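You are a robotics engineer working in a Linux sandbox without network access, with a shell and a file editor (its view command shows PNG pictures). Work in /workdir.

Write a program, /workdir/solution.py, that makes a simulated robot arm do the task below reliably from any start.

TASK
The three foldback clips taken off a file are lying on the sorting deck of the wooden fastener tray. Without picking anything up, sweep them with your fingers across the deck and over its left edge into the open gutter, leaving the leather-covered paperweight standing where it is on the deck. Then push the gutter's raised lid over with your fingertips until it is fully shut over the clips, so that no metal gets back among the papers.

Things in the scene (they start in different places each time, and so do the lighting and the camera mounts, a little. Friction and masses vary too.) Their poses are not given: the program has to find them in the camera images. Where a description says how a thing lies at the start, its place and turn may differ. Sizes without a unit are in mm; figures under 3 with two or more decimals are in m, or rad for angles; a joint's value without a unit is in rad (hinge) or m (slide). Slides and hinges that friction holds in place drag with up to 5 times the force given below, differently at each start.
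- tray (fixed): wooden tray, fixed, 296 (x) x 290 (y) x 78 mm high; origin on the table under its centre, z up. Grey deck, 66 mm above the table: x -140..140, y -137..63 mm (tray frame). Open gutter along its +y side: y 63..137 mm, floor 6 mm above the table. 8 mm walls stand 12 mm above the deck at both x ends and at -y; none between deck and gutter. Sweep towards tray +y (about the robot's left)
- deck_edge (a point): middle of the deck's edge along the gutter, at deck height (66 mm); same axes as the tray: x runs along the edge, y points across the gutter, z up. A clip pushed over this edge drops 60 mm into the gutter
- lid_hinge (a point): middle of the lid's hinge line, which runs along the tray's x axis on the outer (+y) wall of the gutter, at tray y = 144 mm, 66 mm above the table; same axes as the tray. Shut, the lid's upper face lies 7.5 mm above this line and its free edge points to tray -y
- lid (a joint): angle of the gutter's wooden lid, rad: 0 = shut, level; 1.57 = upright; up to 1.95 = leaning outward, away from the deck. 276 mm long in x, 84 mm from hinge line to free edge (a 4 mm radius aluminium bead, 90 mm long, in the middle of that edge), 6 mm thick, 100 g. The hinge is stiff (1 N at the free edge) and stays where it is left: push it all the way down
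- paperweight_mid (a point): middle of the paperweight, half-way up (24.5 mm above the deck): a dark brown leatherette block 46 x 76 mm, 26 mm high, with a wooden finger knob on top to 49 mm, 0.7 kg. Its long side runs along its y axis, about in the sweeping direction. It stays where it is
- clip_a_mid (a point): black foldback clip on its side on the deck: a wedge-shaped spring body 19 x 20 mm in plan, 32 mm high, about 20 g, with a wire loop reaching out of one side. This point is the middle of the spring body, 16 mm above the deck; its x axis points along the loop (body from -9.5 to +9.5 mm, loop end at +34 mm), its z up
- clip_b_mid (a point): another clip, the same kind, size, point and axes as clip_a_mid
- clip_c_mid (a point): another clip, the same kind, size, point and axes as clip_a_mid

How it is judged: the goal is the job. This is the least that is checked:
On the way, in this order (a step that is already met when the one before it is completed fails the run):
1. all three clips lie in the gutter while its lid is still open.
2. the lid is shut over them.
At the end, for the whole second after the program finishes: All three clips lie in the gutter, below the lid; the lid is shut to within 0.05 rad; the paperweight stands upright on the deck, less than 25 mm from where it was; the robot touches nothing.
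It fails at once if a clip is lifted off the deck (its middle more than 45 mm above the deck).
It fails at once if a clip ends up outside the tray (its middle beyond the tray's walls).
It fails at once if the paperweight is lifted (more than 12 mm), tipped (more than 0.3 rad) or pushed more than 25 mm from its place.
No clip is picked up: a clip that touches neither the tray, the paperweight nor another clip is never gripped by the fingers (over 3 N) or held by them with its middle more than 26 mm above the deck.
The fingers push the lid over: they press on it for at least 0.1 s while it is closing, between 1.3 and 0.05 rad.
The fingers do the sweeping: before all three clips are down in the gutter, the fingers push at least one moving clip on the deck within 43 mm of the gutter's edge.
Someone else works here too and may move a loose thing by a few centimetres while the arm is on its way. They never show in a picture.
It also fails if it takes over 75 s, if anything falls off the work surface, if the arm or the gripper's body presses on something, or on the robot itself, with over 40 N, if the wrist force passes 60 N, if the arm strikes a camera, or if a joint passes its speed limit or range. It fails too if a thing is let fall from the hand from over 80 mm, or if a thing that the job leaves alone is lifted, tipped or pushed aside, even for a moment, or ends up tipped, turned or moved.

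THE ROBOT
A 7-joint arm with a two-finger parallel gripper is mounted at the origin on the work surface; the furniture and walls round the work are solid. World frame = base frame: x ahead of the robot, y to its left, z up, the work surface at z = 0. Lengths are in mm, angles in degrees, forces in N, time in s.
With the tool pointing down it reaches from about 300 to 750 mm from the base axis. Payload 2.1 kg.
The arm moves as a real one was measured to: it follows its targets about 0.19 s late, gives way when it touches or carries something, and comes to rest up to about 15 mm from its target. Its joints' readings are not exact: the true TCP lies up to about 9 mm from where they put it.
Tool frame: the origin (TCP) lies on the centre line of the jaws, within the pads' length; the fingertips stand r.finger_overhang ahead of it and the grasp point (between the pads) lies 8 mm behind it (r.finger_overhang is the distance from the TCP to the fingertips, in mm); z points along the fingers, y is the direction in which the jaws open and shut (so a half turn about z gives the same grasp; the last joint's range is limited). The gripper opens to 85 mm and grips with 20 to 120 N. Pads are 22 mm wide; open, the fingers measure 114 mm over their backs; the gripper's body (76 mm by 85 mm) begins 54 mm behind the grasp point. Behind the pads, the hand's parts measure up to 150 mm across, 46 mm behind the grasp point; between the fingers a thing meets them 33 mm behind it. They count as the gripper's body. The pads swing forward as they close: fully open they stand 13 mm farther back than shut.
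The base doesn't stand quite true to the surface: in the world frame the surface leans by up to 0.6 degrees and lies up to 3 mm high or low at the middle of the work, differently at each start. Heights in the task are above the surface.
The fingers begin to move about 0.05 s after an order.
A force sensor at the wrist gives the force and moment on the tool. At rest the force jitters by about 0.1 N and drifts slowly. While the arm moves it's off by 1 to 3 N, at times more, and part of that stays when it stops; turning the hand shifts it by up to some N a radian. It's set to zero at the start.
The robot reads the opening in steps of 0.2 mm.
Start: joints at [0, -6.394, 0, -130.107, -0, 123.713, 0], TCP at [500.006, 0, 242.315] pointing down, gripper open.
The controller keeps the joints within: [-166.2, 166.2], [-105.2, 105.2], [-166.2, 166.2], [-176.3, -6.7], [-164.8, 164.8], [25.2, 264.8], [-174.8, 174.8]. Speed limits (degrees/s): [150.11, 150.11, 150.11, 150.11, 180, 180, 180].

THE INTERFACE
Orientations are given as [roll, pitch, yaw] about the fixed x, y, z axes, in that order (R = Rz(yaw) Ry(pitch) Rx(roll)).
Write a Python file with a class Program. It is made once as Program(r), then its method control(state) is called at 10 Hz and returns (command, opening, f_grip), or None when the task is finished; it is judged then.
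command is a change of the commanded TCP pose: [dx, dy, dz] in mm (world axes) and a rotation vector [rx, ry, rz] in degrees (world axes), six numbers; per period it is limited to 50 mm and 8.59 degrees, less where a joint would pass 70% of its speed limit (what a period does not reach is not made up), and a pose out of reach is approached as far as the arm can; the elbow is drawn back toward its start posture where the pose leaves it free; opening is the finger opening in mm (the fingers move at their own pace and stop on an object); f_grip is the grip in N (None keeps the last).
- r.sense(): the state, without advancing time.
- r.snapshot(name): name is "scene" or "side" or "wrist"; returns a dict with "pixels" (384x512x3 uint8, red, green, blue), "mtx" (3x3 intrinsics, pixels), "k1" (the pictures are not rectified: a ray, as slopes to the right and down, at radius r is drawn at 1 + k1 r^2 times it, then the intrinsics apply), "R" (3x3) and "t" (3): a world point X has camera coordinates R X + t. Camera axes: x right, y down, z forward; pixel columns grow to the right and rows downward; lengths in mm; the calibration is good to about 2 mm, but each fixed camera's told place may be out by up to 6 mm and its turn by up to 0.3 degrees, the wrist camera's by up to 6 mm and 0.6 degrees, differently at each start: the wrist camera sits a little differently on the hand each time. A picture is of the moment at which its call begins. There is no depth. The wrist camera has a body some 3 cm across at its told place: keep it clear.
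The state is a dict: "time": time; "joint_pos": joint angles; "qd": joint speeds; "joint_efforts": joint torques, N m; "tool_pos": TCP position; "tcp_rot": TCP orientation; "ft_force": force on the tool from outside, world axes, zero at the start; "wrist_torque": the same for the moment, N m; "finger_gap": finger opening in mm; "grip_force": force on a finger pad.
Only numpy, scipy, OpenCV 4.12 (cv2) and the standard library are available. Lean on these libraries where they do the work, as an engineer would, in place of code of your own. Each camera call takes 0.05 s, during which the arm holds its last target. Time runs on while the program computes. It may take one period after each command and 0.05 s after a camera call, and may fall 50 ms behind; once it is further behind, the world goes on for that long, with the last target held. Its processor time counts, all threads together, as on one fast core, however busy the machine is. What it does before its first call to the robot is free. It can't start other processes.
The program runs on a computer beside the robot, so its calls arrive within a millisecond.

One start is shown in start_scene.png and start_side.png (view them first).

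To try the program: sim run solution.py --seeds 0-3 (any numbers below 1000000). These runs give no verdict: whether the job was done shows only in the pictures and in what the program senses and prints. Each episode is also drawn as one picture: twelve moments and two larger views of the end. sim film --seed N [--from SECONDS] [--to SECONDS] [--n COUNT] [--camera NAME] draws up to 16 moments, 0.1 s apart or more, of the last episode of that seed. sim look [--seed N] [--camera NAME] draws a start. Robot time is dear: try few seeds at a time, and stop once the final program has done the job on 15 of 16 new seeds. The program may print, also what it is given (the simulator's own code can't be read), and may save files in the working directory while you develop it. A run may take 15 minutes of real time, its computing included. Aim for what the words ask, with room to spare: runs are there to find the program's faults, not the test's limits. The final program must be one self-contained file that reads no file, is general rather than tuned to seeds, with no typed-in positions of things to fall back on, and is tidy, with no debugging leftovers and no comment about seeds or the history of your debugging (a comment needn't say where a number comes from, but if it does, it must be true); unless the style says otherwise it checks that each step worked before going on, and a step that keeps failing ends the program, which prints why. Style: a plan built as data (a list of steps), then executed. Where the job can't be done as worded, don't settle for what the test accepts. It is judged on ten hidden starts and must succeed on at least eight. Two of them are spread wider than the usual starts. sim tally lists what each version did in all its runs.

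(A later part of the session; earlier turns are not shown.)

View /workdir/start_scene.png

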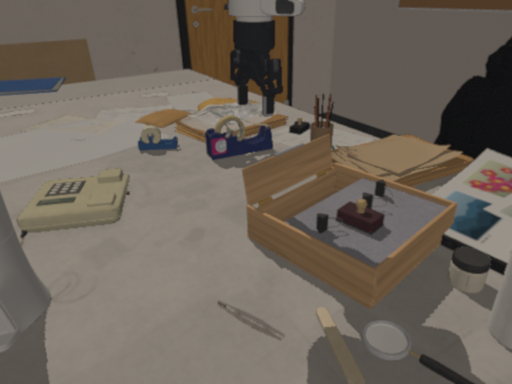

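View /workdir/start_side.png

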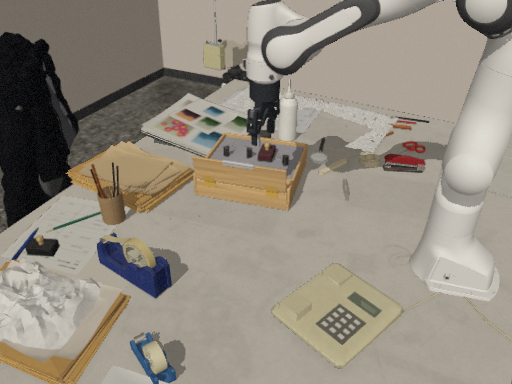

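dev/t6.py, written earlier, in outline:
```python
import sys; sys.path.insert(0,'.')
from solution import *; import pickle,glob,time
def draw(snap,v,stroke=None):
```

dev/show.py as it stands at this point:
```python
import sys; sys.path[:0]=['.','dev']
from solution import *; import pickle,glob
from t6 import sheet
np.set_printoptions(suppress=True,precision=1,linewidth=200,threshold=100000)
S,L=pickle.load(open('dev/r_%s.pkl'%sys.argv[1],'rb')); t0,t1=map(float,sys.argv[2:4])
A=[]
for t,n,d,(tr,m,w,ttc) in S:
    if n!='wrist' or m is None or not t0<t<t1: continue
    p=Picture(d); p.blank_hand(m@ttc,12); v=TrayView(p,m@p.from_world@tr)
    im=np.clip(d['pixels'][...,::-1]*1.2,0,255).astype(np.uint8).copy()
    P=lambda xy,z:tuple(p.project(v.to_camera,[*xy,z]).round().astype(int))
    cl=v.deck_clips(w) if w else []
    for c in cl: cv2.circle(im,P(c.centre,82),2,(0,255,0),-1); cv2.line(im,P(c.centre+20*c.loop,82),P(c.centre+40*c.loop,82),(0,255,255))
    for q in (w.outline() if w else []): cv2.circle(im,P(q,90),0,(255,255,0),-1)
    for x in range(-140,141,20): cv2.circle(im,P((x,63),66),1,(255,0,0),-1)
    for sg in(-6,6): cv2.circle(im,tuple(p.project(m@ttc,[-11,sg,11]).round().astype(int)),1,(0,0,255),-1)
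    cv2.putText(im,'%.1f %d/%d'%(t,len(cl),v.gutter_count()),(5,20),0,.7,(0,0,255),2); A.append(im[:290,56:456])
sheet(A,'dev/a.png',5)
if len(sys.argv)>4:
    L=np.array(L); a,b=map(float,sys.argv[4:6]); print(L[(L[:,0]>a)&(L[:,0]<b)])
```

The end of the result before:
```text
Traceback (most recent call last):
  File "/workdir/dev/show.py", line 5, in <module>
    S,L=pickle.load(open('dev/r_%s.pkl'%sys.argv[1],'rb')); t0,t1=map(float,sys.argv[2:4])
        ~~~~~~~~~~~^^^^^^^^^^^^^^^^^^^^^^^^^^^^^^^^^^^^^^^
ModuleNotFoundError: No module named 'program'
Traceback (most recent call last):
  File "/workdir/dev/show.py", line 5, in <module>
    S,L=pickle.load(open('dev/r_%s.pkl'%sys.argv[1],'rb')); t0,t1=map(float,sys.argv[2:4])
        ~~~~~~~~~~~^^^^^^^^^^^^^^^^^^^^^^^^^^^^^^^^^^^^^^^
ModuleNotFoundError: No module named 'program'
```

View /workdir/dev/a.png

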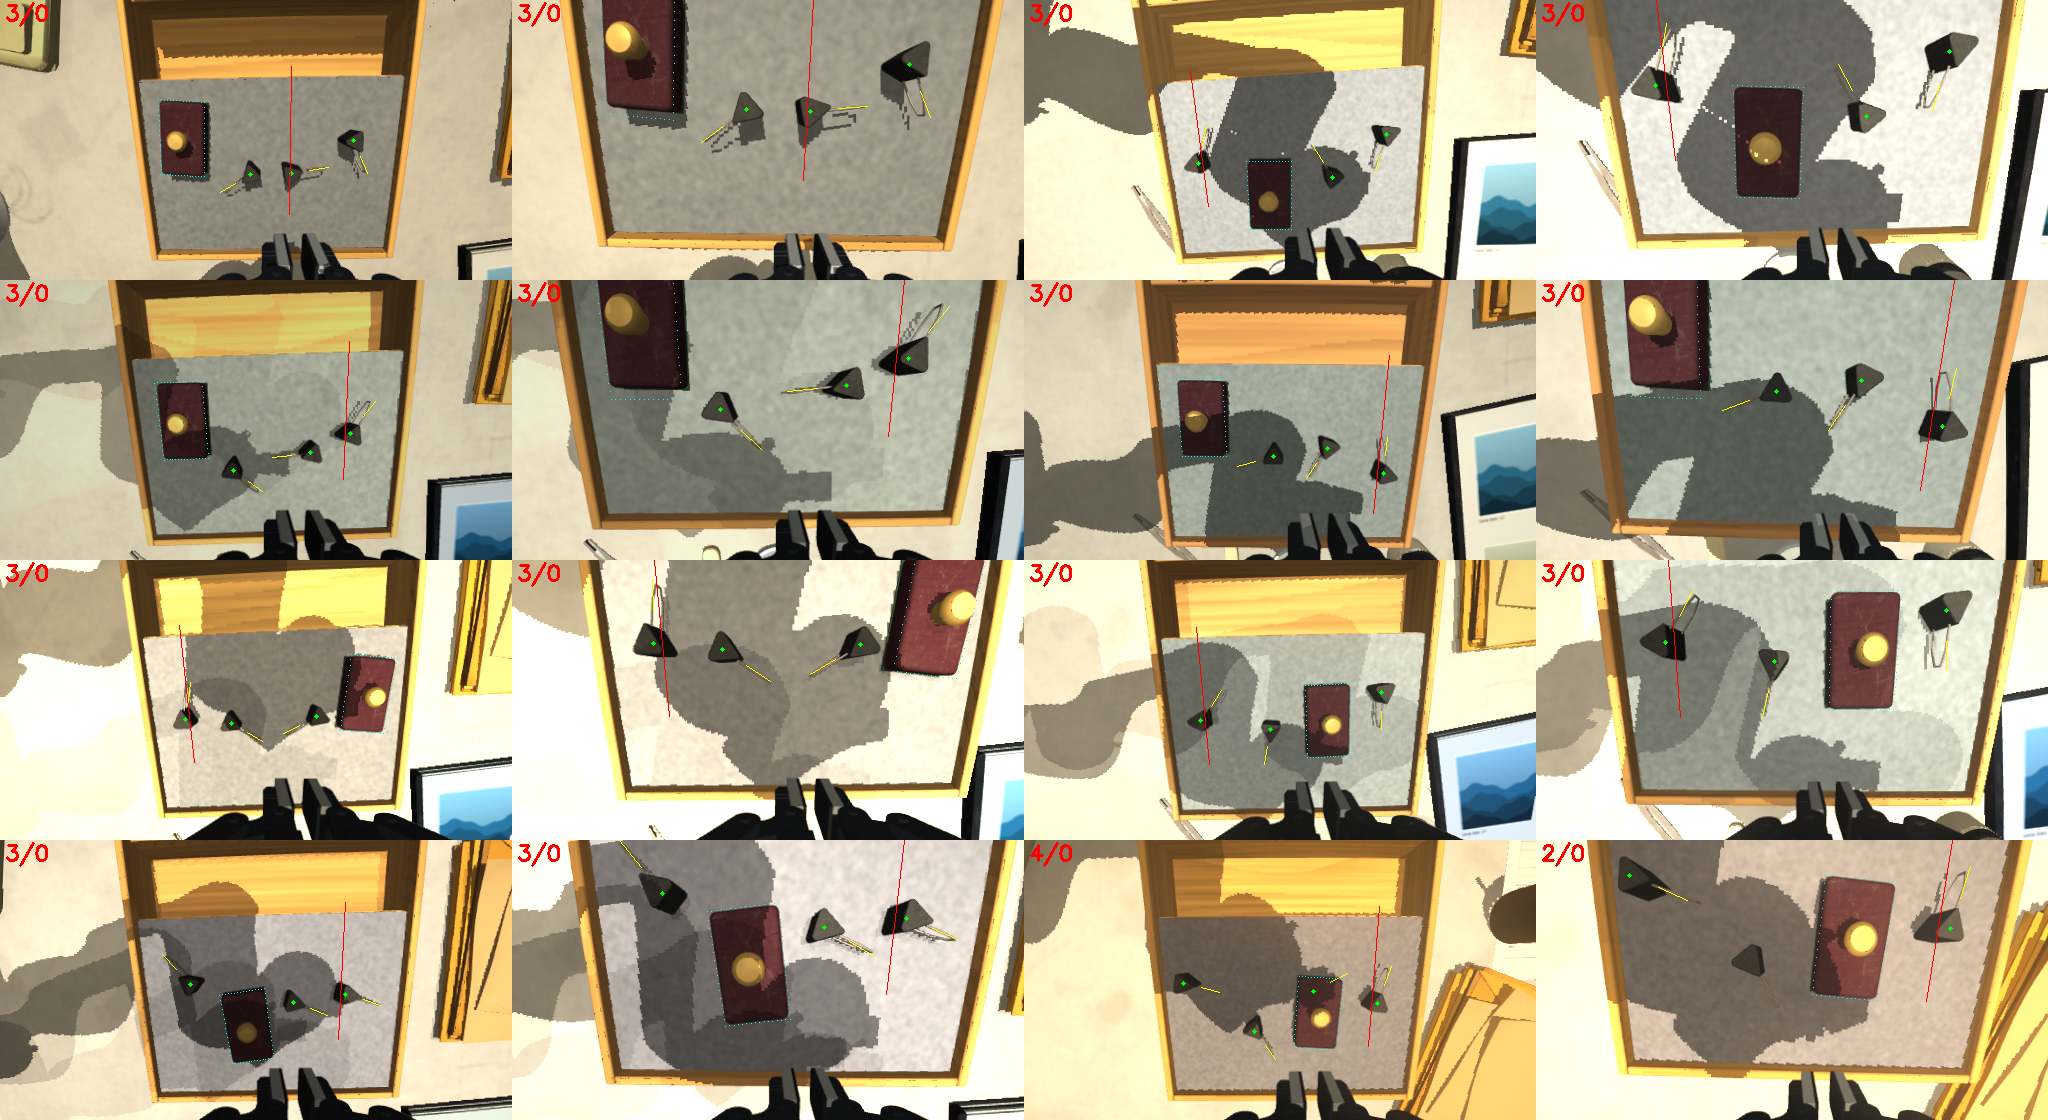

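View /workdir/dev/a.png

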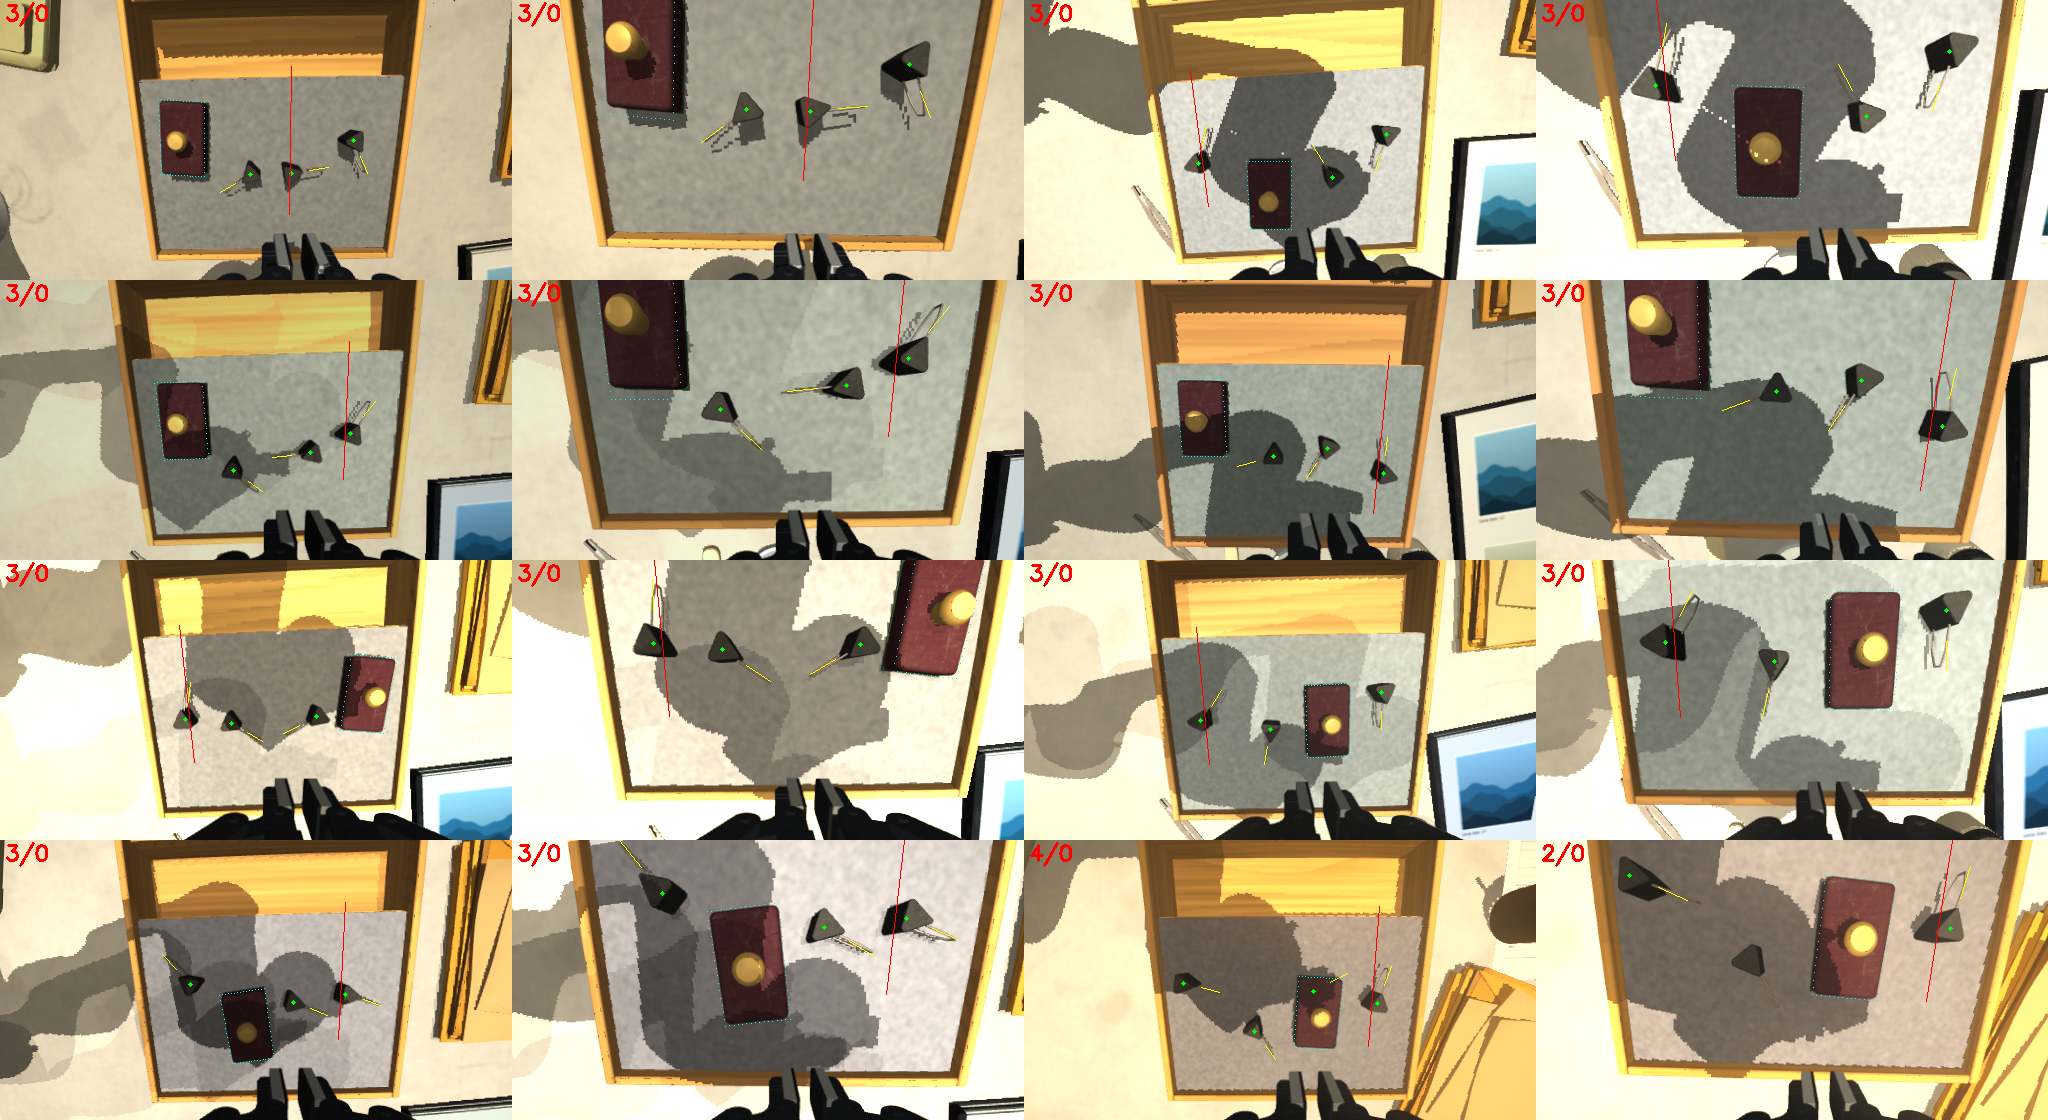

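```bash
cd /workdir; sed -i 's/^from t6 import sheet/from t6 import sheet; sys.modules["program"]=sys.modules["solution"]/' dev/show.py; python3 dev/show.py 585_96 0 56 0 20.5 && cp dev/a.png dev/b.png; python3 dev/show.py 529_-169 0 56 43 54
```

```text
[[   0.1 -104.3  -76.   229.7 -102.1  -75.7  230.2   -0.     0.     0.1    0.    85.5]
 [   0.2 -104.3  -76.   229.7  -97.8  -75.1  231.1    0.1    0.    -0.2    0.    79.9]
 [   0.3 -104.3  -76.   229.7  -91.2  -74.2  232.5   -0.1    0.1    0.3    0.    66.2]
 [   0.5 -104.1  -76.   229.7  -82.6  -73.1  234.3   -0.7    0.1   -0.1    0.    51.5]
 [   0.6 -101.5  -76.2  230.5  -73.9  -71.9  236.2   -0.1    0.9    0.4    0.    36.2]
 [   0.7  -95.   -75.7  232.5  -65.2  -70.7  238.1   -0.5   -0.2   -1.3    0.    20.3]
 [   0.8  -85.4  -74.4  234.8  -56.5  -69.6  239.9    0.1    0.4   -1.8    0.    12. ]
 [   0.8  -74.5  -72.8  236.6  -47.8  -68.4  241.8   -1.    -0.5   -0.5    0.    12. ]
 [   0.9  -64.1  -71.3  238.   -39.1  -67.2  243.6   -0.1   -0.    -0.     0.    12. ]
 [   1.1  -54.2  -69.9  239.2  -30.4  -66.1  245.5   -1.4   -0.3    1.2    0.    12. ]
 [   1.1  -44.8  -68.5  240.7  -21.7  -64.9  247.4   -1.7   -0.8   -1.4    0.    12. ]
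 [   1.2  -35.8  -67.   242.4  -13.   -63.7  249.2   -0.5    0.    -0.     0.    12. ]
 [   1.4  -27.2  -65.3  244.5   -6.5  -62.9  250.6   -0.6   -0.1    0.5    0.    12. ]
 [   1.4  -18.9  -63.4  246.7   -2.2  -62.3  251.5    0.8    0.8   -0.5    0.    12. ]
 [   1.6  -11.1  -61.6  248.8    0.   -62.   252.    -0.7    0.7    0.3    0.    12. ]
 [   1.6   -4.7  -60.2  250.2    0.   -62.   252.    -1.1    1.4   -0.2    0.    12. ]
 [   1.8   -0.1  -59.5  251.     0.   -62.   252.    -0.8    0.5   -0.2    0.    12. ]
 [   1.9    2.4  -59.9  251.1    0.   -62.   252.    -0.3    0.5    1.     0.    12. ]
 [   1.9    3.2  -60.9  251.     0.   -62.   252.    -0.2    0.4   -0.2    0.    12. ]
 [   2.     3.1  -62.   251.1    0.   -62.   252.    -0.8    0.2    0.2    0.    12. ]
 [   2.1    2.9  -62.8  251.2    0.   -62.   252.    -0.7    0.3   -0.1    0.    12. ]
 [   2.2    2.5  -63.1  251.1    0.   -62.   252.    -0.5    0.1   -0.2    0.    12. ]
 [   2.4    2.   -63.1  251.     0.   -62.   252.    -0.7    0.2    0.     0.    12. ]
 [   2.5    1.6  -62.9  250.9    0.   -62.   252.    -0.7    0.    -0.     0.    12. ]
 [   2.5    3.1  -66.2  252.5    1.4  -64.7  253.2   -0.8    0.2   -0.2    0.    12. ]
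 [   2.7    2.8  -65.7  252.6    0.9  -63.8  252.8   -0.7   -0.     0.1    0.    12. ]
 [   2.8    2.6  -65.3  252.6    0.5  -62.9  252.4   -0.8    0.     0.3    0.    12. ]
 [   2.9    2.5  -64.5  252.5    0.   -62.   252.    -0.9    0.1    0.     0.    12. ]
 [   3.     2.4  -63.4  252.5    0.   -62.   252.    -1.1   -0.1    0.     0.    12. ]
 [   3.1    2.4  -62.4  252.4    0.   -62.   252.    -0.7    0.1   -0.     0.    12. ]
 [   3.2    2.4  -61.6  252.4    2.8  -62.5  248.1   -0.4    0.2   -0.2    0.    12. ]
 [   3.4    2.4  -61.5  252.4    8.5  -63.6  240.4   -0.8   -0.1    0.     0.    12. ]
 [   3.5    2.3  -61.8  252.3   16.9  -65.3  228.8   -0.7    0.2    0.4    0.    12. ]
 [   3.5    2.1  -62.3  250.6   28.2  -67.5  213.2   -0.9    0.4    0.3    0.    12. ]
 [   3.6    1.7  -62.8  244.5   39.5  -69.7  197.8   -1.2    0.1   -0.3    0.    12. ]
 [   3.8    6.   -63.9  233.6   50.8  -71.8  182.2    0.1    0.3    0.7    0.    12. ]
 [   3.9   15.1  -65.6  218.3   62.1  -74.   166.8   -0.6    0.7   -0.6    0.    12. ]
 [   4.    26.6  -67.6  200.3   73.3  -76.2  151.2   -2.6   -0.4   -2.6    0.    12. ]
 [   4.    38.9  -69.6  181.6   81.8  -77.9  139.6   -0.4    1.2    0.3    0.    12. ]
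 [   4.2   51.3  -71.7  163.5   87.4  -79.   131.9   -0.1   -0.4    0.4    0.    12. ]
 [   4.2   62.9  -73.8  147.2   90.3  -79.5  128.    -0.3   -1.    -1.     0.    12. ]
 [   4.3   72.6  -75.6  134.1   90.3  -79.5  128.     0.4   -0.3    0.1    0.    12. ]
 [   4.5   80.2  -77.   125.5   90.3  -79.5  128.    -0.5    0.1   -0.2    0.    12. ]
 [   4.5   85.5  -78.   122.    90.3  -79.5  128.     0.4    0.1   -0.1    0.    12. ]
 [   4.7   89.2  -78.6  122.7   90.3  -79.5  128.     0.    -0.4   -0.1    0.    12. ]
 [   4.8   92.1  -79.1  125.5   90.3  -79.5  128.    -0.3    0.2    0.2    0.    12. ]
 [   4.8   94.3  -79.5  127.9   90.3  -79.5  128.    -0.3    0.2    0.3    0.    12. ]
 [   5.    95.3  -79.7  129.    90.3  -79.5  128.    -0.9   -0.2    0.1    0.    12. ]
 [   5.    95.4  -79.8  129.2   90.3  -79.5  128.    -0.9    0.1   -0.1    0.    12. ]
 [   5.2   95.4  -79.8  129.2   90.3  -79.5  128.    -0.8    0.     0.1    0.    12. ]
 [   5.2   95.4  -79.9  129.2   90.3  -79.5  128.    -0.8    0.2   -0.3    0.    12. ]
 [   5.3   95.4  -80.   129.2   90.3  -79.5  128.    -0.8    0.    -0.     0.    12. ]
 [   5.5   95.4  -80.1  129.2   90.3  -79.5  128.    -0.7    0.1   -0.     0.    12. ]
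 [   5.5   96.8  -80.5  129.2   91.3  -80.   128.2   -0.5    0.     0.3    0.    12. ]
 [   5.7   95.8  -80.4  128.1   90.6  -80.1  128.1   -0.9    0.    -0.3    0.    12. ]
 [   5.8   95.   -80.4  127.3   90.   -80.2  128.    -0.6    0.1    0.1    0.    12. ]
 [   5.9   94.   -80.4  126.2   90.   -80.2  125.4   -1.     0.3   -0.1    0.    12. ]
 [   6.    93.   -80.5  125.1   90.   -80.2  120.2   -1.2   -0.3    0.3    0.    12. ]
 [   6.1   91.9  -80.5  123.9   90.   -80.2  112.3   -0.7    0.3    0.3    0.    12. ]
 [   6.2   90.   -80.4  122.    90.   -80.2  104.5   -0.9    0.5    0.5    0.    12. ]
 [   6.3   87.9  -80.2  118.8   90.   -80.2   96.7   -0.4    0.    -0.1    0.    12. ]
 [   6.4   85.9  -80.   114.4   90.   -80.2   88.8   -0.7    0.8    0.6    0.    12. ]
 [   6.5   84.4  -79.8  108.8   90.   -80.2   83.6   -0.6   -0.4   -0.1    0.    12. ]
 [   6.6   83.8  -79.7  101.7   90.   -80.2   81.    -1.     0.2   -0.3    0.    12. ]
 [   6.7   84.1  -79.7   93.6   90.   -80.2   81.    -1.8   -1.3    0.5    0.    12. ]
 [   6.8   84.7  -79.7   86.4   90.   -80.2   81.    -1.2    0.5   -1.3    0.    12. ]
 [   6.9   85.   -79.8   81.3   90.   -80.2   81.    -0.7    0.    -0.6    0.    12. ]
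 [   7.    85.4  -79.8   78.9   90.   -80.2   81.    -0.7    0.    -0.2    0.    12. ]
 [   7.1   85.7  -79.8   78.7   90.   -80.2   81.    -0.9    0.1    0.1    0.    12. ]
 [   7.2   86.3  -79.9   79.2   90.   -80.2   81.    -1.1    0.2   -0.1    0.    12. ]
 [   7.3   87.2  -80.    80.    90.   -80.2   79.6   -0.9   -0.4   -0.2    0.    12. ]
 [   7.4   88.2  -80.2   81.    90.   -80.2   78.2   -0.8   -0.2    0.2    0.    12. ]
 [   7.5   88.9  -80.3   81.5   90.   -80.2   76.8   -0.9    0.     0.4    0.    12. ]
 [   7.6   89.3  -80.3   81.    90.   -80.2   75.4   -0.8    0.1    0.1    0.    12. ]
 [   7.7   89.3  -80.3   79.6   90.   -80.2   74.    -0.8   -0.2    0.2    0.    12. ]
 [   7.8   89.3  -80.3   77.9   90.   -80.2   72.6   -1.    -0.     0.7    0.    12. ]
 [   7.9   89.5  -80.3   76.2   90.   -80.1   71.2   -0.8    0.1    0.1    0.    12. ]
 [   8.    89.7  -80.3   74.6   90.   -80.1   69.8   -0.8    0.2    0.4    0.    12. ]
 [   8.1   89.9  -80.3   73.2   89.9  -80.1   68.4   -1.     0.2    0.3    0.    12. ]
 [   8.2   90.   -80.3   71.8   89.9  -80.1   67.    -0.6    0.6   -0.1    0.    12. ]
 [   8.3   90.2  -80.3   70.5   89.9  -80.1   65.6   -1.     0.4    0.5    0.    12. ]
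 [   8.4   90.3  -80.3   69.2   89.9  -80.1   64.2   -0.5    0.     0.3    0.    12. ]
 [   8.5   90.4  -80.3   67.8   89.9  -80.1   62.8   -0.6    0.1    0.     0.    12. ]
 [   8.6   90.4  -80.3   66.5   89.9  -80.    61.4   -1.     0.5   -0.1    0.    12. ]
 [   8.7   90.6  -80.3   66.    90.   -80.1   71.    -3.6   -0.1    4.5    2.4   12. ]
 [   8.8   91.   -80.4   66.1   90.   -80.1   71.    -1.7    0.1    1.2    0.6   12. ]
 [   8.9   92.1  -80.5   67.2   90.   -80.1   71.    -1.3   -0.2   -0.8    0.    12. ]
 [   9.    94.8  -80.9   69.8   90.   -80.1   71.    -0.7   -0.1   -0.1    0.    12. ]
 [   9.1   96.3  -81.1   71.2   90.   -80.1   71.    -0.7   -0.1    0.1    0.    12. ]
 [   9.2   96.4  -81.1   71.3   90.   -80.1   71.    -0.8    0.1   -0.1    0.    12. ]
 [   9.3   96.4  -81.1   71.3   90.   -80.1   71.    -0.7    0.1    0.     0.    12. ]
 [   9.4   96.4  -81.1   71.3   90.   -80.1   71.    -0.8    0.1   -0.1    0.    12. ]
 [   9.5   96.4  -81.1   71.3   90.   -80.1   71.    -0.7    0.1   -0.     0.    12. ]
 [   9.6   96.4  -81.    71.3   90.   -80.1   71.    -0.7    0.1    0.1    0.    12. ]
 [   9.7   96.3  -81.    71.2   90.   -80.1   71.    -0.6    0.     0.2    0.    12. ]
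 [   9.8   96.   -81.    70.9   90.   -80.1   71.    -0.8   -0.1    0.5    0.    12. ]
 [   9.9   95.3  -80.9   70.3   90.   -78.3   71.    -0.8   -0.    -0.     0.    12. ]
 [  10.1   94.2  -80.7   69.4   90.   -74.7   71.    -0.4    0.2    0.3    0.    12. ]
 [  10.2   93.4  -80.2   69.2   90.   -69.2   71.    -0.5   -0.2    0.5    0.    12. ]
 [  10.2   92.5  -78.5   69.3   90.   -63.7   71.    -0.4   -0.3    0.3    0.    12. ]
 [  10.3   91.7  -75.    69.7   90.   -58.3   71.    -0.3   -0.6    0.2    0.    12. ]
 [  10.4   90.9  -69.8   70.3   90.   -52.8   71.    -0.7   -0.2    0.9    0.    12. ]
 [  10.6   90.   -60.7   71.2   90.   -47.3   71.     0.1    0.2   -0.1    0.    12. ]
 [  10.7   89.5  -55.7   71.6   90.   -41.9   71.    -0.8   -0.2    0.5    0.    12. ]
 [  10.8   89.1  -50.9   71.7   90.   -36.4   71.    -1.2    0.6   -0.1    0.    12. ]
 [  10.9   88.8  -45.7   71.7   90.   -30.9   71.    -0.6    0.2    0.6    0.    12. ]
 [  11.    88.7  -40.2   71.6   90.   -25.4   71.    -0.7   -0.7    0.3    0.    12. ]
 [  11.2   88.8  -32.    71.4   90.   -20.    71.    -0.5    0.1   -0.2    0.    12. ]
 [  11.2   88.9  -27.9   71.3   90.   -14.5   71.    -0.3    0.1    0.5    0.    12. ]
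 [  11.3   89.   -23.7   71.3   90.    -9.    71.    -0.4    0.5    0.2    0.    12. ]
 [  11.4   89.2  -19.    71.2   90.    -3.6   71.    -0.6   -0.6   -0.1    0.    12. ]
 [  11.6   89.3  -13.5   71.2   90.     1.9   71.    -0.8   -0.6    0.7    0.    12. ]
 [  11.7   89.5   -5.1   71.2   90.     7.4   71.    -1.     0.    -0.6    0.    12. ]
 [  11.8   89.5   -0.6   71.2   90.    12.8   71.    -0.5    0.3    0.2    0.    12. ]
 [  11.9   89.5    3.7   71.2   90.    18.3   71.    -0.8    0.2    0.9    0.    12. ]
 [  12.    89.5    8.6   71.2   90.    23.8   71.     0.    -0.8   -0.2    0.    12. ]
 [  12.1   89.5   14.    71.3   90.    29.2   71.     0.2    0.4   -0.8    0.    12. ]
 [  12.2   89.4   19.8   71.3   90.    34.7   71.    -0.7    0.4    0.6    0.    12. ]
 [  12.3   89.3   25.5   71.4   90.    40.2   71.    -0.2   -0.1    0.5    0.    12. ]
 [  12.4   89.1   31.    71.4   90.    45.7   71.    -0.4   -0.4    0.7    0.    12. ]
 [  12.5   89.    36.4   71.5   90.    51.1   71.    -1.1    0.     1.     0.    12. ]
 [  12.6   88.7   41.6   71.5   90.    56.6   71.    -0.7    0.3    0.5    0.    12. ]
 [  12.7   88.5   46.9   71.6   90.    62.1   71.    -0.9   -0.2    1.2    0.    12. ]
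 [  12.8   88.2   52.2   71.7   90.    67.5   71.    -0.6   -0.2    0.2    0.    12. ]
 [  12.9   87.8   57.7   71.7   90.    71.2   71.     0.4    0.2    0.2    0.    12. ]
 [  13.    87.4   63.2   71.8   90.    73.    71.    -0.7   -0.6    0.7    0.    12. ]
 [  13.1   87.    68.2   71.8   90.    73.    71.    -1.     0.8    0.2    0.    12. ]
 [  13.2   86.6   71.9   71.9   90.    73.    71.    -0.8    0.3    0.5    0.    12. ]
 [  13.3   86.5   73.8   71.9   90.    73.    71.    -0.5    0.6    0.3    0.    12. ]
 [  13.4   86.5   74.    71.9   90.    73.    71.    -0.6   -0.2    0.1    0.    12. ]
 [  13.5   86.5   74.    71.9   90.    73.    71.    -0.6   -0.1    0.2    0.    17.2]
 [  13.6   86.5   74.    71.9   90.    73.    71.    -0.6   -0.1    0.1    0.    18. ]
 [  13.7   86.5   74.    71.9   89.7   73.1   74.6   -0.6   -0.    -0.1    0.    18. ]
 [  13.8   86.8   74.    72.2   89.3   73.2   81.7   -0.6   -0.1   -0.2    0.    18. ]
 [  13.9   87.7   74.1   73.1   88.7   73.4   92.4   -0.6    0.    -0.2    0.    18. ]
 [  14.    90.    74.2   75.2   87.8   73.6  106.6   -0.9   -0.2   -0.3    0.    18. ]
 [  14.1   93.5   74.5   79.5   87.2   73.8  117.3   -0.6    0.3   -0.3    0.    18. ]
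 [  14.2   95.6   74.6   87.6   86.7   73.9  124.4   -0.2   -0.1    0.5    0.    18. ]
 [  14.3   96.2   74.4   99.6   86.5   74.   128.    -0.4    0.2   -0.     0.    18. ]
 [  14.4   95.4   74.2  112.9   84.4   70.6  131.1   -0.6    0.4    0.9    0.    18. ]
 [  14.5   94.1   73.9  124.    80.    63.8  137.3   -1.2    1.1   -0.6    0.    12.8]
 [  14.6   92.8   73.2  131.5   73.5   53.6  146.6   -0.4    0.8   -0.1    0.    12. ]
 [  14.7   91.    70.5  136.3   64.9   40.   159.     0.     0.6   -0.1    0.    12. ]
 [  14.8   87.5   64.3  140.7   56.2   26.4  171.4    0.1    0.6   -0.5    0.    12. ]
 [  14.9   81.8   53.8  147.5   47.6   12.8  183.8   -0.1   -0.1   -0.4    0.    12. ]
 [  15.    74.2   39.1  157.8   38.9   -0.8  196.2    0.2   -0.3    0.9    0.    12. ]
 [  15.1   65.3   22.2  171.    30.3  -14.4  208.6   -1.    -0.7    0.1    0.    12. ]
 [  15.2   55.2    5.3  185.8   21.6  -28.   221.    -1.2   -1.    -1.5    0.    12. ]
 [  15.3   44.6  -10.4  200.7   13.   -41.6  233.4   -1.     0.9   -0.7    0.    12. ]
 [  15.4   33.8  -24.6  214.9    6.5  -51.8  242.7    0.1   -0.4    0.9    0.    12. ]
 [  15.5   23.1  -37.4  228.     2.2  -58.6  248.9   -0.4    0.2    0.1    0.    12. ]
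 [  15.6   13.2  -48.7  239.3    0.   -62.   252.    -1.5   -0.5    0.1    0.    12. ]
 [  15.7    4.9  -57.2  248.     0.   -62.   252.    -1.3   -1.3   -0.5    0.    12. ]
 [  15.8   -1.2  -62.2  253.2    0.   -62.   252.    -0.8   -0.5   -0.2    0.    12. ]
 [  15.9   -4.7  -63.7  254.8    0.   -62.   252.    -0.9   -0.4   -0.     0.    12. ]
 [  16.    -6.4  -63.3  253.7    0.   -62.   252.    -0.2   -0.6    0.1    0.    12. ]
 [  16.1   -7.7  -62.7  252.2    0.   -62.   252.    -1.    -0.3   -0.3    0.    12. ]
 [  16.2   -8.   -62.3  251.6    0.   -62.   252.    -0.9    0.1   -0.1    0.    12. ]
 [  16.3   -8.   -61.9  251.6    0.   -62.   252.    -0.6    0.2    0.     0.    12. ]
 [  16.4   -8.   -61.5  251.6    2.5  -58.4  252.    -0.6    0.     0.1    0.    12. ]
 [  16.6   -7.9  -60.7  251.6    7.5  -51.3  252.    -0.8   -0.1   -0.1    0.    12. ]
 [  16.6   -7.7  -59.3  251.6   15.   -40.6  252.    -0.8   -0.5    0.1    0.    12. ]
 [  16.8   -6.   -55.6  252.1   25.   -26.4  252.    -1.4   -0.3    0.3    0.    12. ]
 [  16.9   -1.2  -49.   253.    32.5  -15.7  252.    -0.6   -0.8   -0.8    0.    12. ]
 [  16.9    7.3  -38.9  253.8   37.5   -8.6  252.    -0.9   -0.8    1.6    0.    12. ]
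 [  17.1   17.7  -25.9  253.7   40.    -5.   252.    -0.5    0.1   -0.1    0.    12. ]
 [  17.1   26.9  -13.3  252.4   40.    -5.   252.     0.2    1.5   -0.4    0.    12. ]
 [  17.2   33.9   -4.4  250.7   40.    -5.   252.    -0.8    0.8   -0.7    0.    12. ]
 [  17.4   38.5   -0.5  249.2   40.    -5.   252.    -0.6    0.3   -0.9    0.    12. ]
 [  17.4   41.1   -0.3  248.7   40.    -5.   252.    -0.5   -0.     0.2    0.    12. ]
 [  17.6   42.6   -0.4  249.2   40.    -5.   252.    -0.4    0.2   -0.5    0.    12. ]
 [  17.6   43.2   -0.4  250.3   40.    -5.   252.    -0.8   -0.    -0.1    0.    12. ]
 [  17.8   43.3   -0.8  251.5   40.    -5.   252.    -0.8    0.3    0.2    0.    12. ]
 [  17.9   43.2   -1.6  252.2   40.    -5.   252.    -0.4    0.3    0.2    0.    12. ]
 [  17.9   43.    -2.6  252.2   40.    -5.   252.    -0.7    0.2   -0.2    0.    12. ]
 [  18.1   42.8   -3.5  252.1   40.    -5.   252.    -0.6    0.3   -0.     0.    12. ]
 [  18.1   42.7   -4.2  252.1   36.7   -9.2  252.    -0.6    0.1   -0.1    0.    12. ]
 [  18.3   42.6   -4.7  252.    30.   -17.5  252.    -0.6    0.3   -0.     0.    12. ]
 [  18.4   42.4   -5.8  252.    20.   -30.   252.    -0.3    0.3    0.     0.    12. ]
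 [  18.5   41.4   -9.9  251.3    6.7  -46.7  252.    -0.7    1.1    0.8    0.    12. ]
 [  18.6   36.6  -18.5  249.7   -6.7  -63.3  252.    -0.7    1.2    0.     0.    12. ]
 [  18.7   26.7  -32.7  248.6  -20.   -80.   252.     0.    -0.1    0.3    0.    12. ]
 [  18.8   13.   -51.2  249.2  -30.   -92.5  252.    -0.3    0.7    0.4    0.    12. ]
 [  18.9   -2.7  -70.8  251.3  -36.7 -100.8  252.    -0.6   -1.     1.     0.    12. ]
 [  19.   -17.7  -88.3  254.   -40.  -105.   252.    -1.4   -0.2   -0.7    0.    12. ]
 [  19.1  -30.5 -100.7  256.   -40.  -105.   252.    -1.1   -0.8   -0.2    0.    12. ]
 [  19.2  -39.8 -106.8  256.9  -40.  -105.   252.    -1.6   -1.3    0.2    0.    12. ]
 [  19.3  -45.  -107.4  256.6  -40.  -105.   252.    -0.9   -0.3   -0.3    0.    12. ]
 [  19.4  -47.1 -106.3  255.3  -40.  -105.   252.    -0.6   -0.5   -0.     0.    12. ]
 [  19.5  -47.2 -105.1  253.3  -40.  -105.   252.    -0.5    0.2    0.1    0.    12. ]
 [  19.6  -46.7 -104.   251.9  -40.  -105.   252.    -0.8   -0.1    0.2    0.    12. ]
 [  19.7  -46.  -103.1  251.3  -40.  -105.   252.    -1.1   -0.3    0.2    0.    12. ]
 [  19.8  -45.2 -102.6  251.4  -40.  -105.   252.    -0.4   -0.3    0.1    0.    12. ]
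 [  19.9  -44.5 -102.4  251.6  -40.3 -105.1  246.8   -0.8    0.1   -0.1    0.    12. ]
 [  20.1  -43.9 -102.5  251.8  -40.8 -105.3  236.5   -0.9    0.1    0.     0.    12. ]
 [  20.1  -43.4 -102.7  251.5  -41.6 -105.6  221.    -1.     0.2    0.7    0.    12. ]
 [  20.2  -42.9 -102.9  248.2  -42.6 -106.   200.3   -0.4    0.7    1.1    0.    12. ]
 [  20.4  -42.6 -103.8  238.9  -43.6 -106.3  179.7   -0.4    0.     1.1    0.    12. ]
 [  20.4  -42.6 -105.1  222.7  -44.7 -106.7  159.     0.4    0.7   -0.7    0.    12. ]]
[[ 43.1  -6.   -8.6 238.6 -10.6  52.7 221.5   1.   -1.5   0.4   0.   12. ]
 [ 43.2  -7.2  15.3 231.6 -12.5  73.5 216.    1.3  -0.6   0.3   0.   12. ]
 [ 43.3  -8.5  38.9 224.7 -14.4  94.4 210.5   1.3  -2.7   1.2   0.   12. ]
 [ 43.4 -10.3  61.1 218.3 -16.3 115.2 204.9   1.3  -1.   -0.5   0.   12. ]
 [ 43.5 -12.5  81.8 212.6 -18.3 136.1 199.4   1.1  -0.5   0.2   0.   12. ]
 [ 43.6 -15.  101.6 207.7 -20.2 156.9 193.8   1.6  -1.1  -0.9   0.   12. ]
 [ 43.7 -17.8 121.  203.5 -22.1 177.8 188.3   1.6  -1.6   0.3   0.   12. ]
 [ 43.8 -20.9 140.5 199.7 -23.6 193.4 184.2   0.9  -1.4   1.7   0.   12. ]
 [ 43.9 -23.7 160.5 195.7 -24.5 203.8 181.4   0.5  -0.8   0.9   0.   12. ]
 [ 44.  -26.2 179.7 191.3 -25.  209.1 180.   -0.1  -1.3   0.4   0.   12. ]
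 [ 44.1 -28.  195.3 186.6 -25.  209.1 180.    1.   -0.4   0.7   0.   12. ]
 [ 44.2 -29.3 205.3 182.3 -25.  209.1 180.    1.2  -0.1   0.5   0.   12. ]
 [ 44.3 -29.8 209.7 179.1 -25.  209.1 180.    0.6  -0.4  -0.4   0.   12. ]
 [ 44.4 -29.5 210.2 177.4 -25.  209.1 180.    0.4  -0.9  -0.2   0.   12. ]
 [ 44.5 -29.  209.5 177.  -25.  209.1 180.    0.7  -0.9  -0.1   0.   12. ]
 [ 44.6 -27.9 208.8 177.6 -25.  209.1 180.    0.9  -1.4   0.3   0.   12. ]
 [ 44.7 -26.5 208.3 178.6 -25.  209.1 180.    0.7  -1.1  -0.2   0.   12. ]
 [ 44.8 -25.2 208.3 179.5 -25.  209.1 180.    0.6  -1.1  -0.    0.   12. ]
 [ 44.9 -24.3 208.7 180.1 -25.  209.1 180.    0.7  -0.8   0.4   0.   12. ]
 [ 45.  -23.8 209.3 180.3 -25.  209.1 180.    0.9  -1.    0.2   0.   12. ]
 [ 45.1 -23.6 209.8 180.2 -25.  209.1 177.3   0.5  -1.2   0.    0.   12. ]
 [ 45.2 -23.6 210.2 180.  -25.  209.1 172.    0.7  -1.3   0.2   0.   12. ]
 [ 45.3 -23.8 210.3 179.3 -25.  209.1 164.    0.3  -0.9   0.    0.   12. ]
 [ 45.4 -24.3 210.2 177.3 -25.  209.1 156.    0.7  -1.    0.6   0.   12. ]
 [ 45.5 -24.6 210.2 173.2 -25.  209.1 148.    0.3  -1.8   0.6   0.   12. ]
 [ 45.6 -23.7 210.2 166.8 -25.  209.1 140.    0.6  -1.1  -0.    0.   12. ]
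 [ 45.7 -22.9 210.2 158.3 -25.  209.1 132.    0.   -0.9   0.8   0.   12. ]
 [ 45.8 -22.6 209.9 148.6 -25.  209.1 126.7   1.   -1.4   1.2   0.   12. ]
 [ 45.9 -22.8 209.6 138.8 -25.  209.1 124.    0.8  -2.1  -0.3   0.   12. ]
 [ 46.  -23.3 209.4 129.9 -25.  207.6 124.1   1.   -1.7  -0.2   0.   12. ]
 [ 46.1 -23.8 209.2 123.6 -25.  204.7 124.4   0.2  -1.3  -0.7   0.   12. ]
 [ 46.2 -24.2 208.8 120.5 -25.  200.4 124.7   0.8  -1.2  -0.4   0.   12. ]
 [ 46.3 -23.9 207.6 120.1 -25.  196.  125.1   0.6  -1.2  -0.2   0.   12. ]
 [ 46.4 -23.  205.2 120.1 -25.  191.7 125.5   0.8  -0.3  -0.1   0.   12. ]
 [ 46.5 -22.  201.6 120.  -25.  187.3 125.9   0.8  -0.4  -0.7   0.   12. ]
 [ 46.6 -21.2 197.6 120.2 -25.  182.9 126.2   1.3  -1.5   0.4   0.   12. ]
 [ 46.7 -20.9 193.1 121.  -25.  178.6 126.6   0.2  -0.5  -0.1   0.   12. ]
 [ 46.8 -21.1 188.5 122.4 -25.  174.2 127.    0.1  -0.8   0.5   0.   12. ]
 [ 46.9 -21.8 183.9 124.1 -25.  169.9 127.4   2.4   1.1  -1.5   1.2  12. ]
 [ 47.  -22.1 181.1 125.3 -25.  165.5 127.7   2.5   1.3  -2.    1.2  12. ]
 [ 47.1 -22.2 178.5 126.2 -25.  161.2 128.1   2.7   1.6  -0.9   1.3  12. ]
 [ 47.2 -22.3 174.5 127.1 -25.  156.8 128.4   3.2   1.4  -1.9   1.3  12. ]
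 [ 47.3 -22.4 169.1 128.2 -25.  152.5 128.3   3.5   1.5  -1.1   1.3  12. ]
 [ 47.4 -22.5 162.7 128.9 -25.  148.1 128.    3.9   1.8  -1.3   1.4  12. ]
 [ 47.5 -22.8 156.3 129.3 -25.  143.8 127.4   3.2   1.9  -1.2   1.8  12. ]
 [ 47.6 -22.9 151.6 129.2 -25.  139.5 126.5   4.    1.9  -1.6   1.7  12. ]
 [ 47.7 -23.  147.8 128.8 -25.  135.3 125.2   3.9   2.4  -1.5   1.7  12. ]
 [ 47.8 -23.2 144.  128.3 -25.  131.2 123.7   4.4   2.3  -1.3   1.7  12. ]
 [ 47.9 -23.5 140.  127.6 -25.  127.3 121.9   4.8   2.9  -1.2   1.7  12. ]
 [ 48.  -23.8 135.7 126.6 -25.  123.4 119.8   4.    2.8  -0.3   1.6  12. ]
 [ 48.1 -24.3 131.4 125.3 -25.  119.7 117.5   4.3   2.5  -1.    1.6  12. ]
 [ 48.2 -25.1 127.  123.9 -25.  116.2 114.9   4.4   2.2  -0.4   1.6  12. ]
 [ 48.3 -25.9 122.7 122.4 -25.  112.9 112.1   3.7   2.2   0.3   1.5  12. ]
 [ 48.4 -26.8 118.7 120.7 -25.  109.8 109.    4.    2.7   0.4   1.5  12. ]
 [ 48.5 -27.7 114.9 119.  -25.  106.9 105.7   3.1   2.1   1.    1.5  12. ]
 [ 48.6 -28.6 111.4 117.2 -25.  104.2 102.3   3.2   1.4   1.1   1.5  12. ]
 [ 48.7 -29.1 108.5 115.  -25.  101.8  98.7   3.4   1.8   1.    1.5  12. ]
 [ 48.8 -29.1 105.6 111.8 -25.   99.7  94.8   2.3   2.    1.5   1.5  12. ]
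 [ 48.9 -29.1 102.4 107.8 -25.   97.8  90.9   2.1   1.1   2.2   1.6  12. ]
 [ 49.  -29.2  99.2 103.2 -25.   96.2  86.8   2.2  -0.3   3.1   1.6  12. ]
 [ 49.1 -29.2  96.4  98.1 -25.   95.3  84.1   1.5   0.1   2.6   1.6  12. ]
 [ 49.2 -29.2  94.1  92.8 -25.   94.8  82.7   0.2   1.2   2.9   1.6  12. ]
 [ 49.3 -29.3  92.4  87.6 -25.   94.8  81.3   0.7   0.5   3.7   1.5  12. ]
 [ 49.4 -29.3  91.4  83.4 -25.   94.8  79.9  -0.1  -0.8   3.1   1.5  12. ]
 [ 49.5 -29.3  90.9  80.6 -25.   94.9  78.5  -0.3  -1.1   3.2   1.5  12. ]
 [ 49.6 -29.3  90.7  78.9 -25.   94.9  77.1  -0.7  -0.4   3.6   1.5  12. ]
 [ 49.7 -29.3  90.6  77.7 -25.1  94.9  75.7  -1.   -1.7   3.5   1.6  12. ]
 [ 49.8 -29.3  90.5  76.7 -25.1  94.9  74.3  -2.6  -1.7   8.7   4.7  12. ]
 [ 49.9 -29.2  90.5  76.7 -25.1  94.9  72.9  -4.   -1.5   8.6   4.4  12. ]
 [ 50.  -29.2  90.5  76.7 -25.1  94.9  71.5  -4.   -1.5   8.    3.9  12. ]
 [ 50.1 -29.2  90.5  76.7 -25.1  94.9  70.1  -4.   -1.3   7.9   3.9  12. ]
 [ 50.2 -29.2  90.5  76.6 -25.1  94.9  68.7  -4.8  -1.5   8.8   4.4  12. ]
 [ 50.3 -29.2  90.5  76.6 -25.1  95.   67.3  -5.5  -2.    9.9   4.9  12. ]
 [ 50.4 -29.1  90.6  76.6 -25.1  95.   65.9  -6.2  -2.3  11.    5.4  12. ]
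 [ 50.5 -29.1  90.6  76.6 -25.2  95.   64.5  -7.1  -2.8  12.2   5.9  12. ]
 [ 50.6 -29.1  90.6  76.5 -25.2  95.   63.1  -7.8  -3.1  13.2   6.5  12. ]
 [ 50.7 -29.   90.6  76.5 -25.2  95.   61.7  -8.7  -3.4  14.3   7.   12. ]
 [ 50.8 -29.   90.7  76.5 -25.4  94.8  65.   -9.6  -3.8  15.4   7.6  12. ]
 [ 50.9 -28.9  90.7  76.5 -25.8  94.4  71.6 -10.5  -4.2  16.    7.9  12. ]
 [ 51.  -28.9  90.7  76.5 -26.3  93.7  81.6 -10.9  -4.4  15.4   7.6  12. ]
 [ 51.1 -28.8  90.7  76.6 -27.1  92.8  94.8 -11.8  -4.5  13.9   6.9  12. ]
 [ 51.2 -28.5  90.8  76.7 -27.8  92.  108.1  -8.3  -3.5   8.2   4.2  12. ]
 [ 51.3 -23.3  94.9  79.1 -28.4  91.3 118.1   0.9  -1.5   1.2   0.   12. ]
 [ 51.4 -15.7 100.2  84.4 -28.8  90.9 124.7   0.5  -0.9   0.2   0.   12. ]
 [ 51.5  -9.2 102.4  90.6 -29.   90.7 128.    1.1  -0.3  -0.5   0.   12. ]
 [ 51.6  -6.9 102.6  97.6 -28.3  86.8 131.1   1.   -0.5  -0.5   0.   12. ]
 [ 51.7  -6.9 102.4 105.1 -26.8  79.2 137.3   0.4  -1.3   0.7   0.   12. ]
 [ 51.8  -7.8 100.8 111.6 -24.6  67.8 146.6   0.7  -0.8   0.3   0.   12. ]
 [ 51.9  -8.6  96.1 117.5 -21.7  52.5 159.    0.4  -0.1  -0.2   0.   12. ]
 [ 52.   -8.5  86.9 124.7 -18.8  37.2 171.4   1.1  -0.7   0.1   0.   12. ]
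 [ 52.1  -7.1  72.8 134.5 -15.9  22.  183.8   0.8   0.5  -0.3   0.   12. ]
 [ 52.2  -5.   55.3 147.4 -13.    6.7 196.2   0.7  -0.   -0.5   0.   12. ]
 [ 52.3  -2.9  36.7 162.  -10.1  -8.6 208.6   0.7  -1.6   0.7   0.   12. ]
 [ 52.4  -1.2  18.8 176.9  -7.2 -23.8 221.    0.9  -1.3   0.2   0.   12. ]
 [ 52.5   0.2   2.4 191.4  -4.3 -39.1 233.4   0.9  -2.4   0.5   0.   12. ]
 [ 52.6   1.5 -12.8 205.4  -2.2 -50.6 242.7   1.3  -1.3   1.    0.   12. ]
 [ 52.7   2.7 -27.2 219.   -0.7 -58.2 248.9   1.2  -0.7  -0.1   0.   12. ]
 [ 52.8   4.  -40.5 231.8   0.  -62.  252.    1.   -0.9   0.1   0.   12. ]
 [ 52.9   4.8 -51.2 242.2   0.  -62.  252.    1.   -2.5   0.7   0.   12. ]
 [ 53.    5.2 -58.3 249.4   0.  -62.  252.    0.3  -1.6   1.1   0.   12. ]
 [ 53.1   5.2 -61.6 252.7   0.  -62.  252.    0.4  -1.3   0.8   0.   12. ]
 [ 53.2   4.7 -62.1 253.1   0.  -62.  252.    0.8  -1.3   0.2   0.   12. ]
 [ 53.3   4.1 -62.  253.   -0.5 -56.8 250.6   0.7  -1.1   0.    0.   12. ]
 [ 53.5   3.8 -62.  252.9  -1.4 -46.4 247.8   0.6  -1.1   0.3   0.   12. ]
 [ 53.5   3.8 -61.1 252.7  -2.9 -30.7 243.7   0.8  -2.    0.1   0.   12. ]
 [ 53.6   3.1 -56.5 251.2  -4.8  -9.9 238.2   1.6  -1.3   0.5   0.   12. ]
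 [ 53.8   0.6 -46.2 248.1  -6.7  11.  232.6   0.7  -1.8   0.5   0.   12. ]
 [ 53.9  -3.1 -29.8 243.7  -8.7  31.8 227.1   0.6  -2.3  -0.    0.   12. ]
 [ 54.   -5.9  -8.3 238.5 -10.6  52.7 221.5   1.   -1.7  -0.    0.   12. ]]
```

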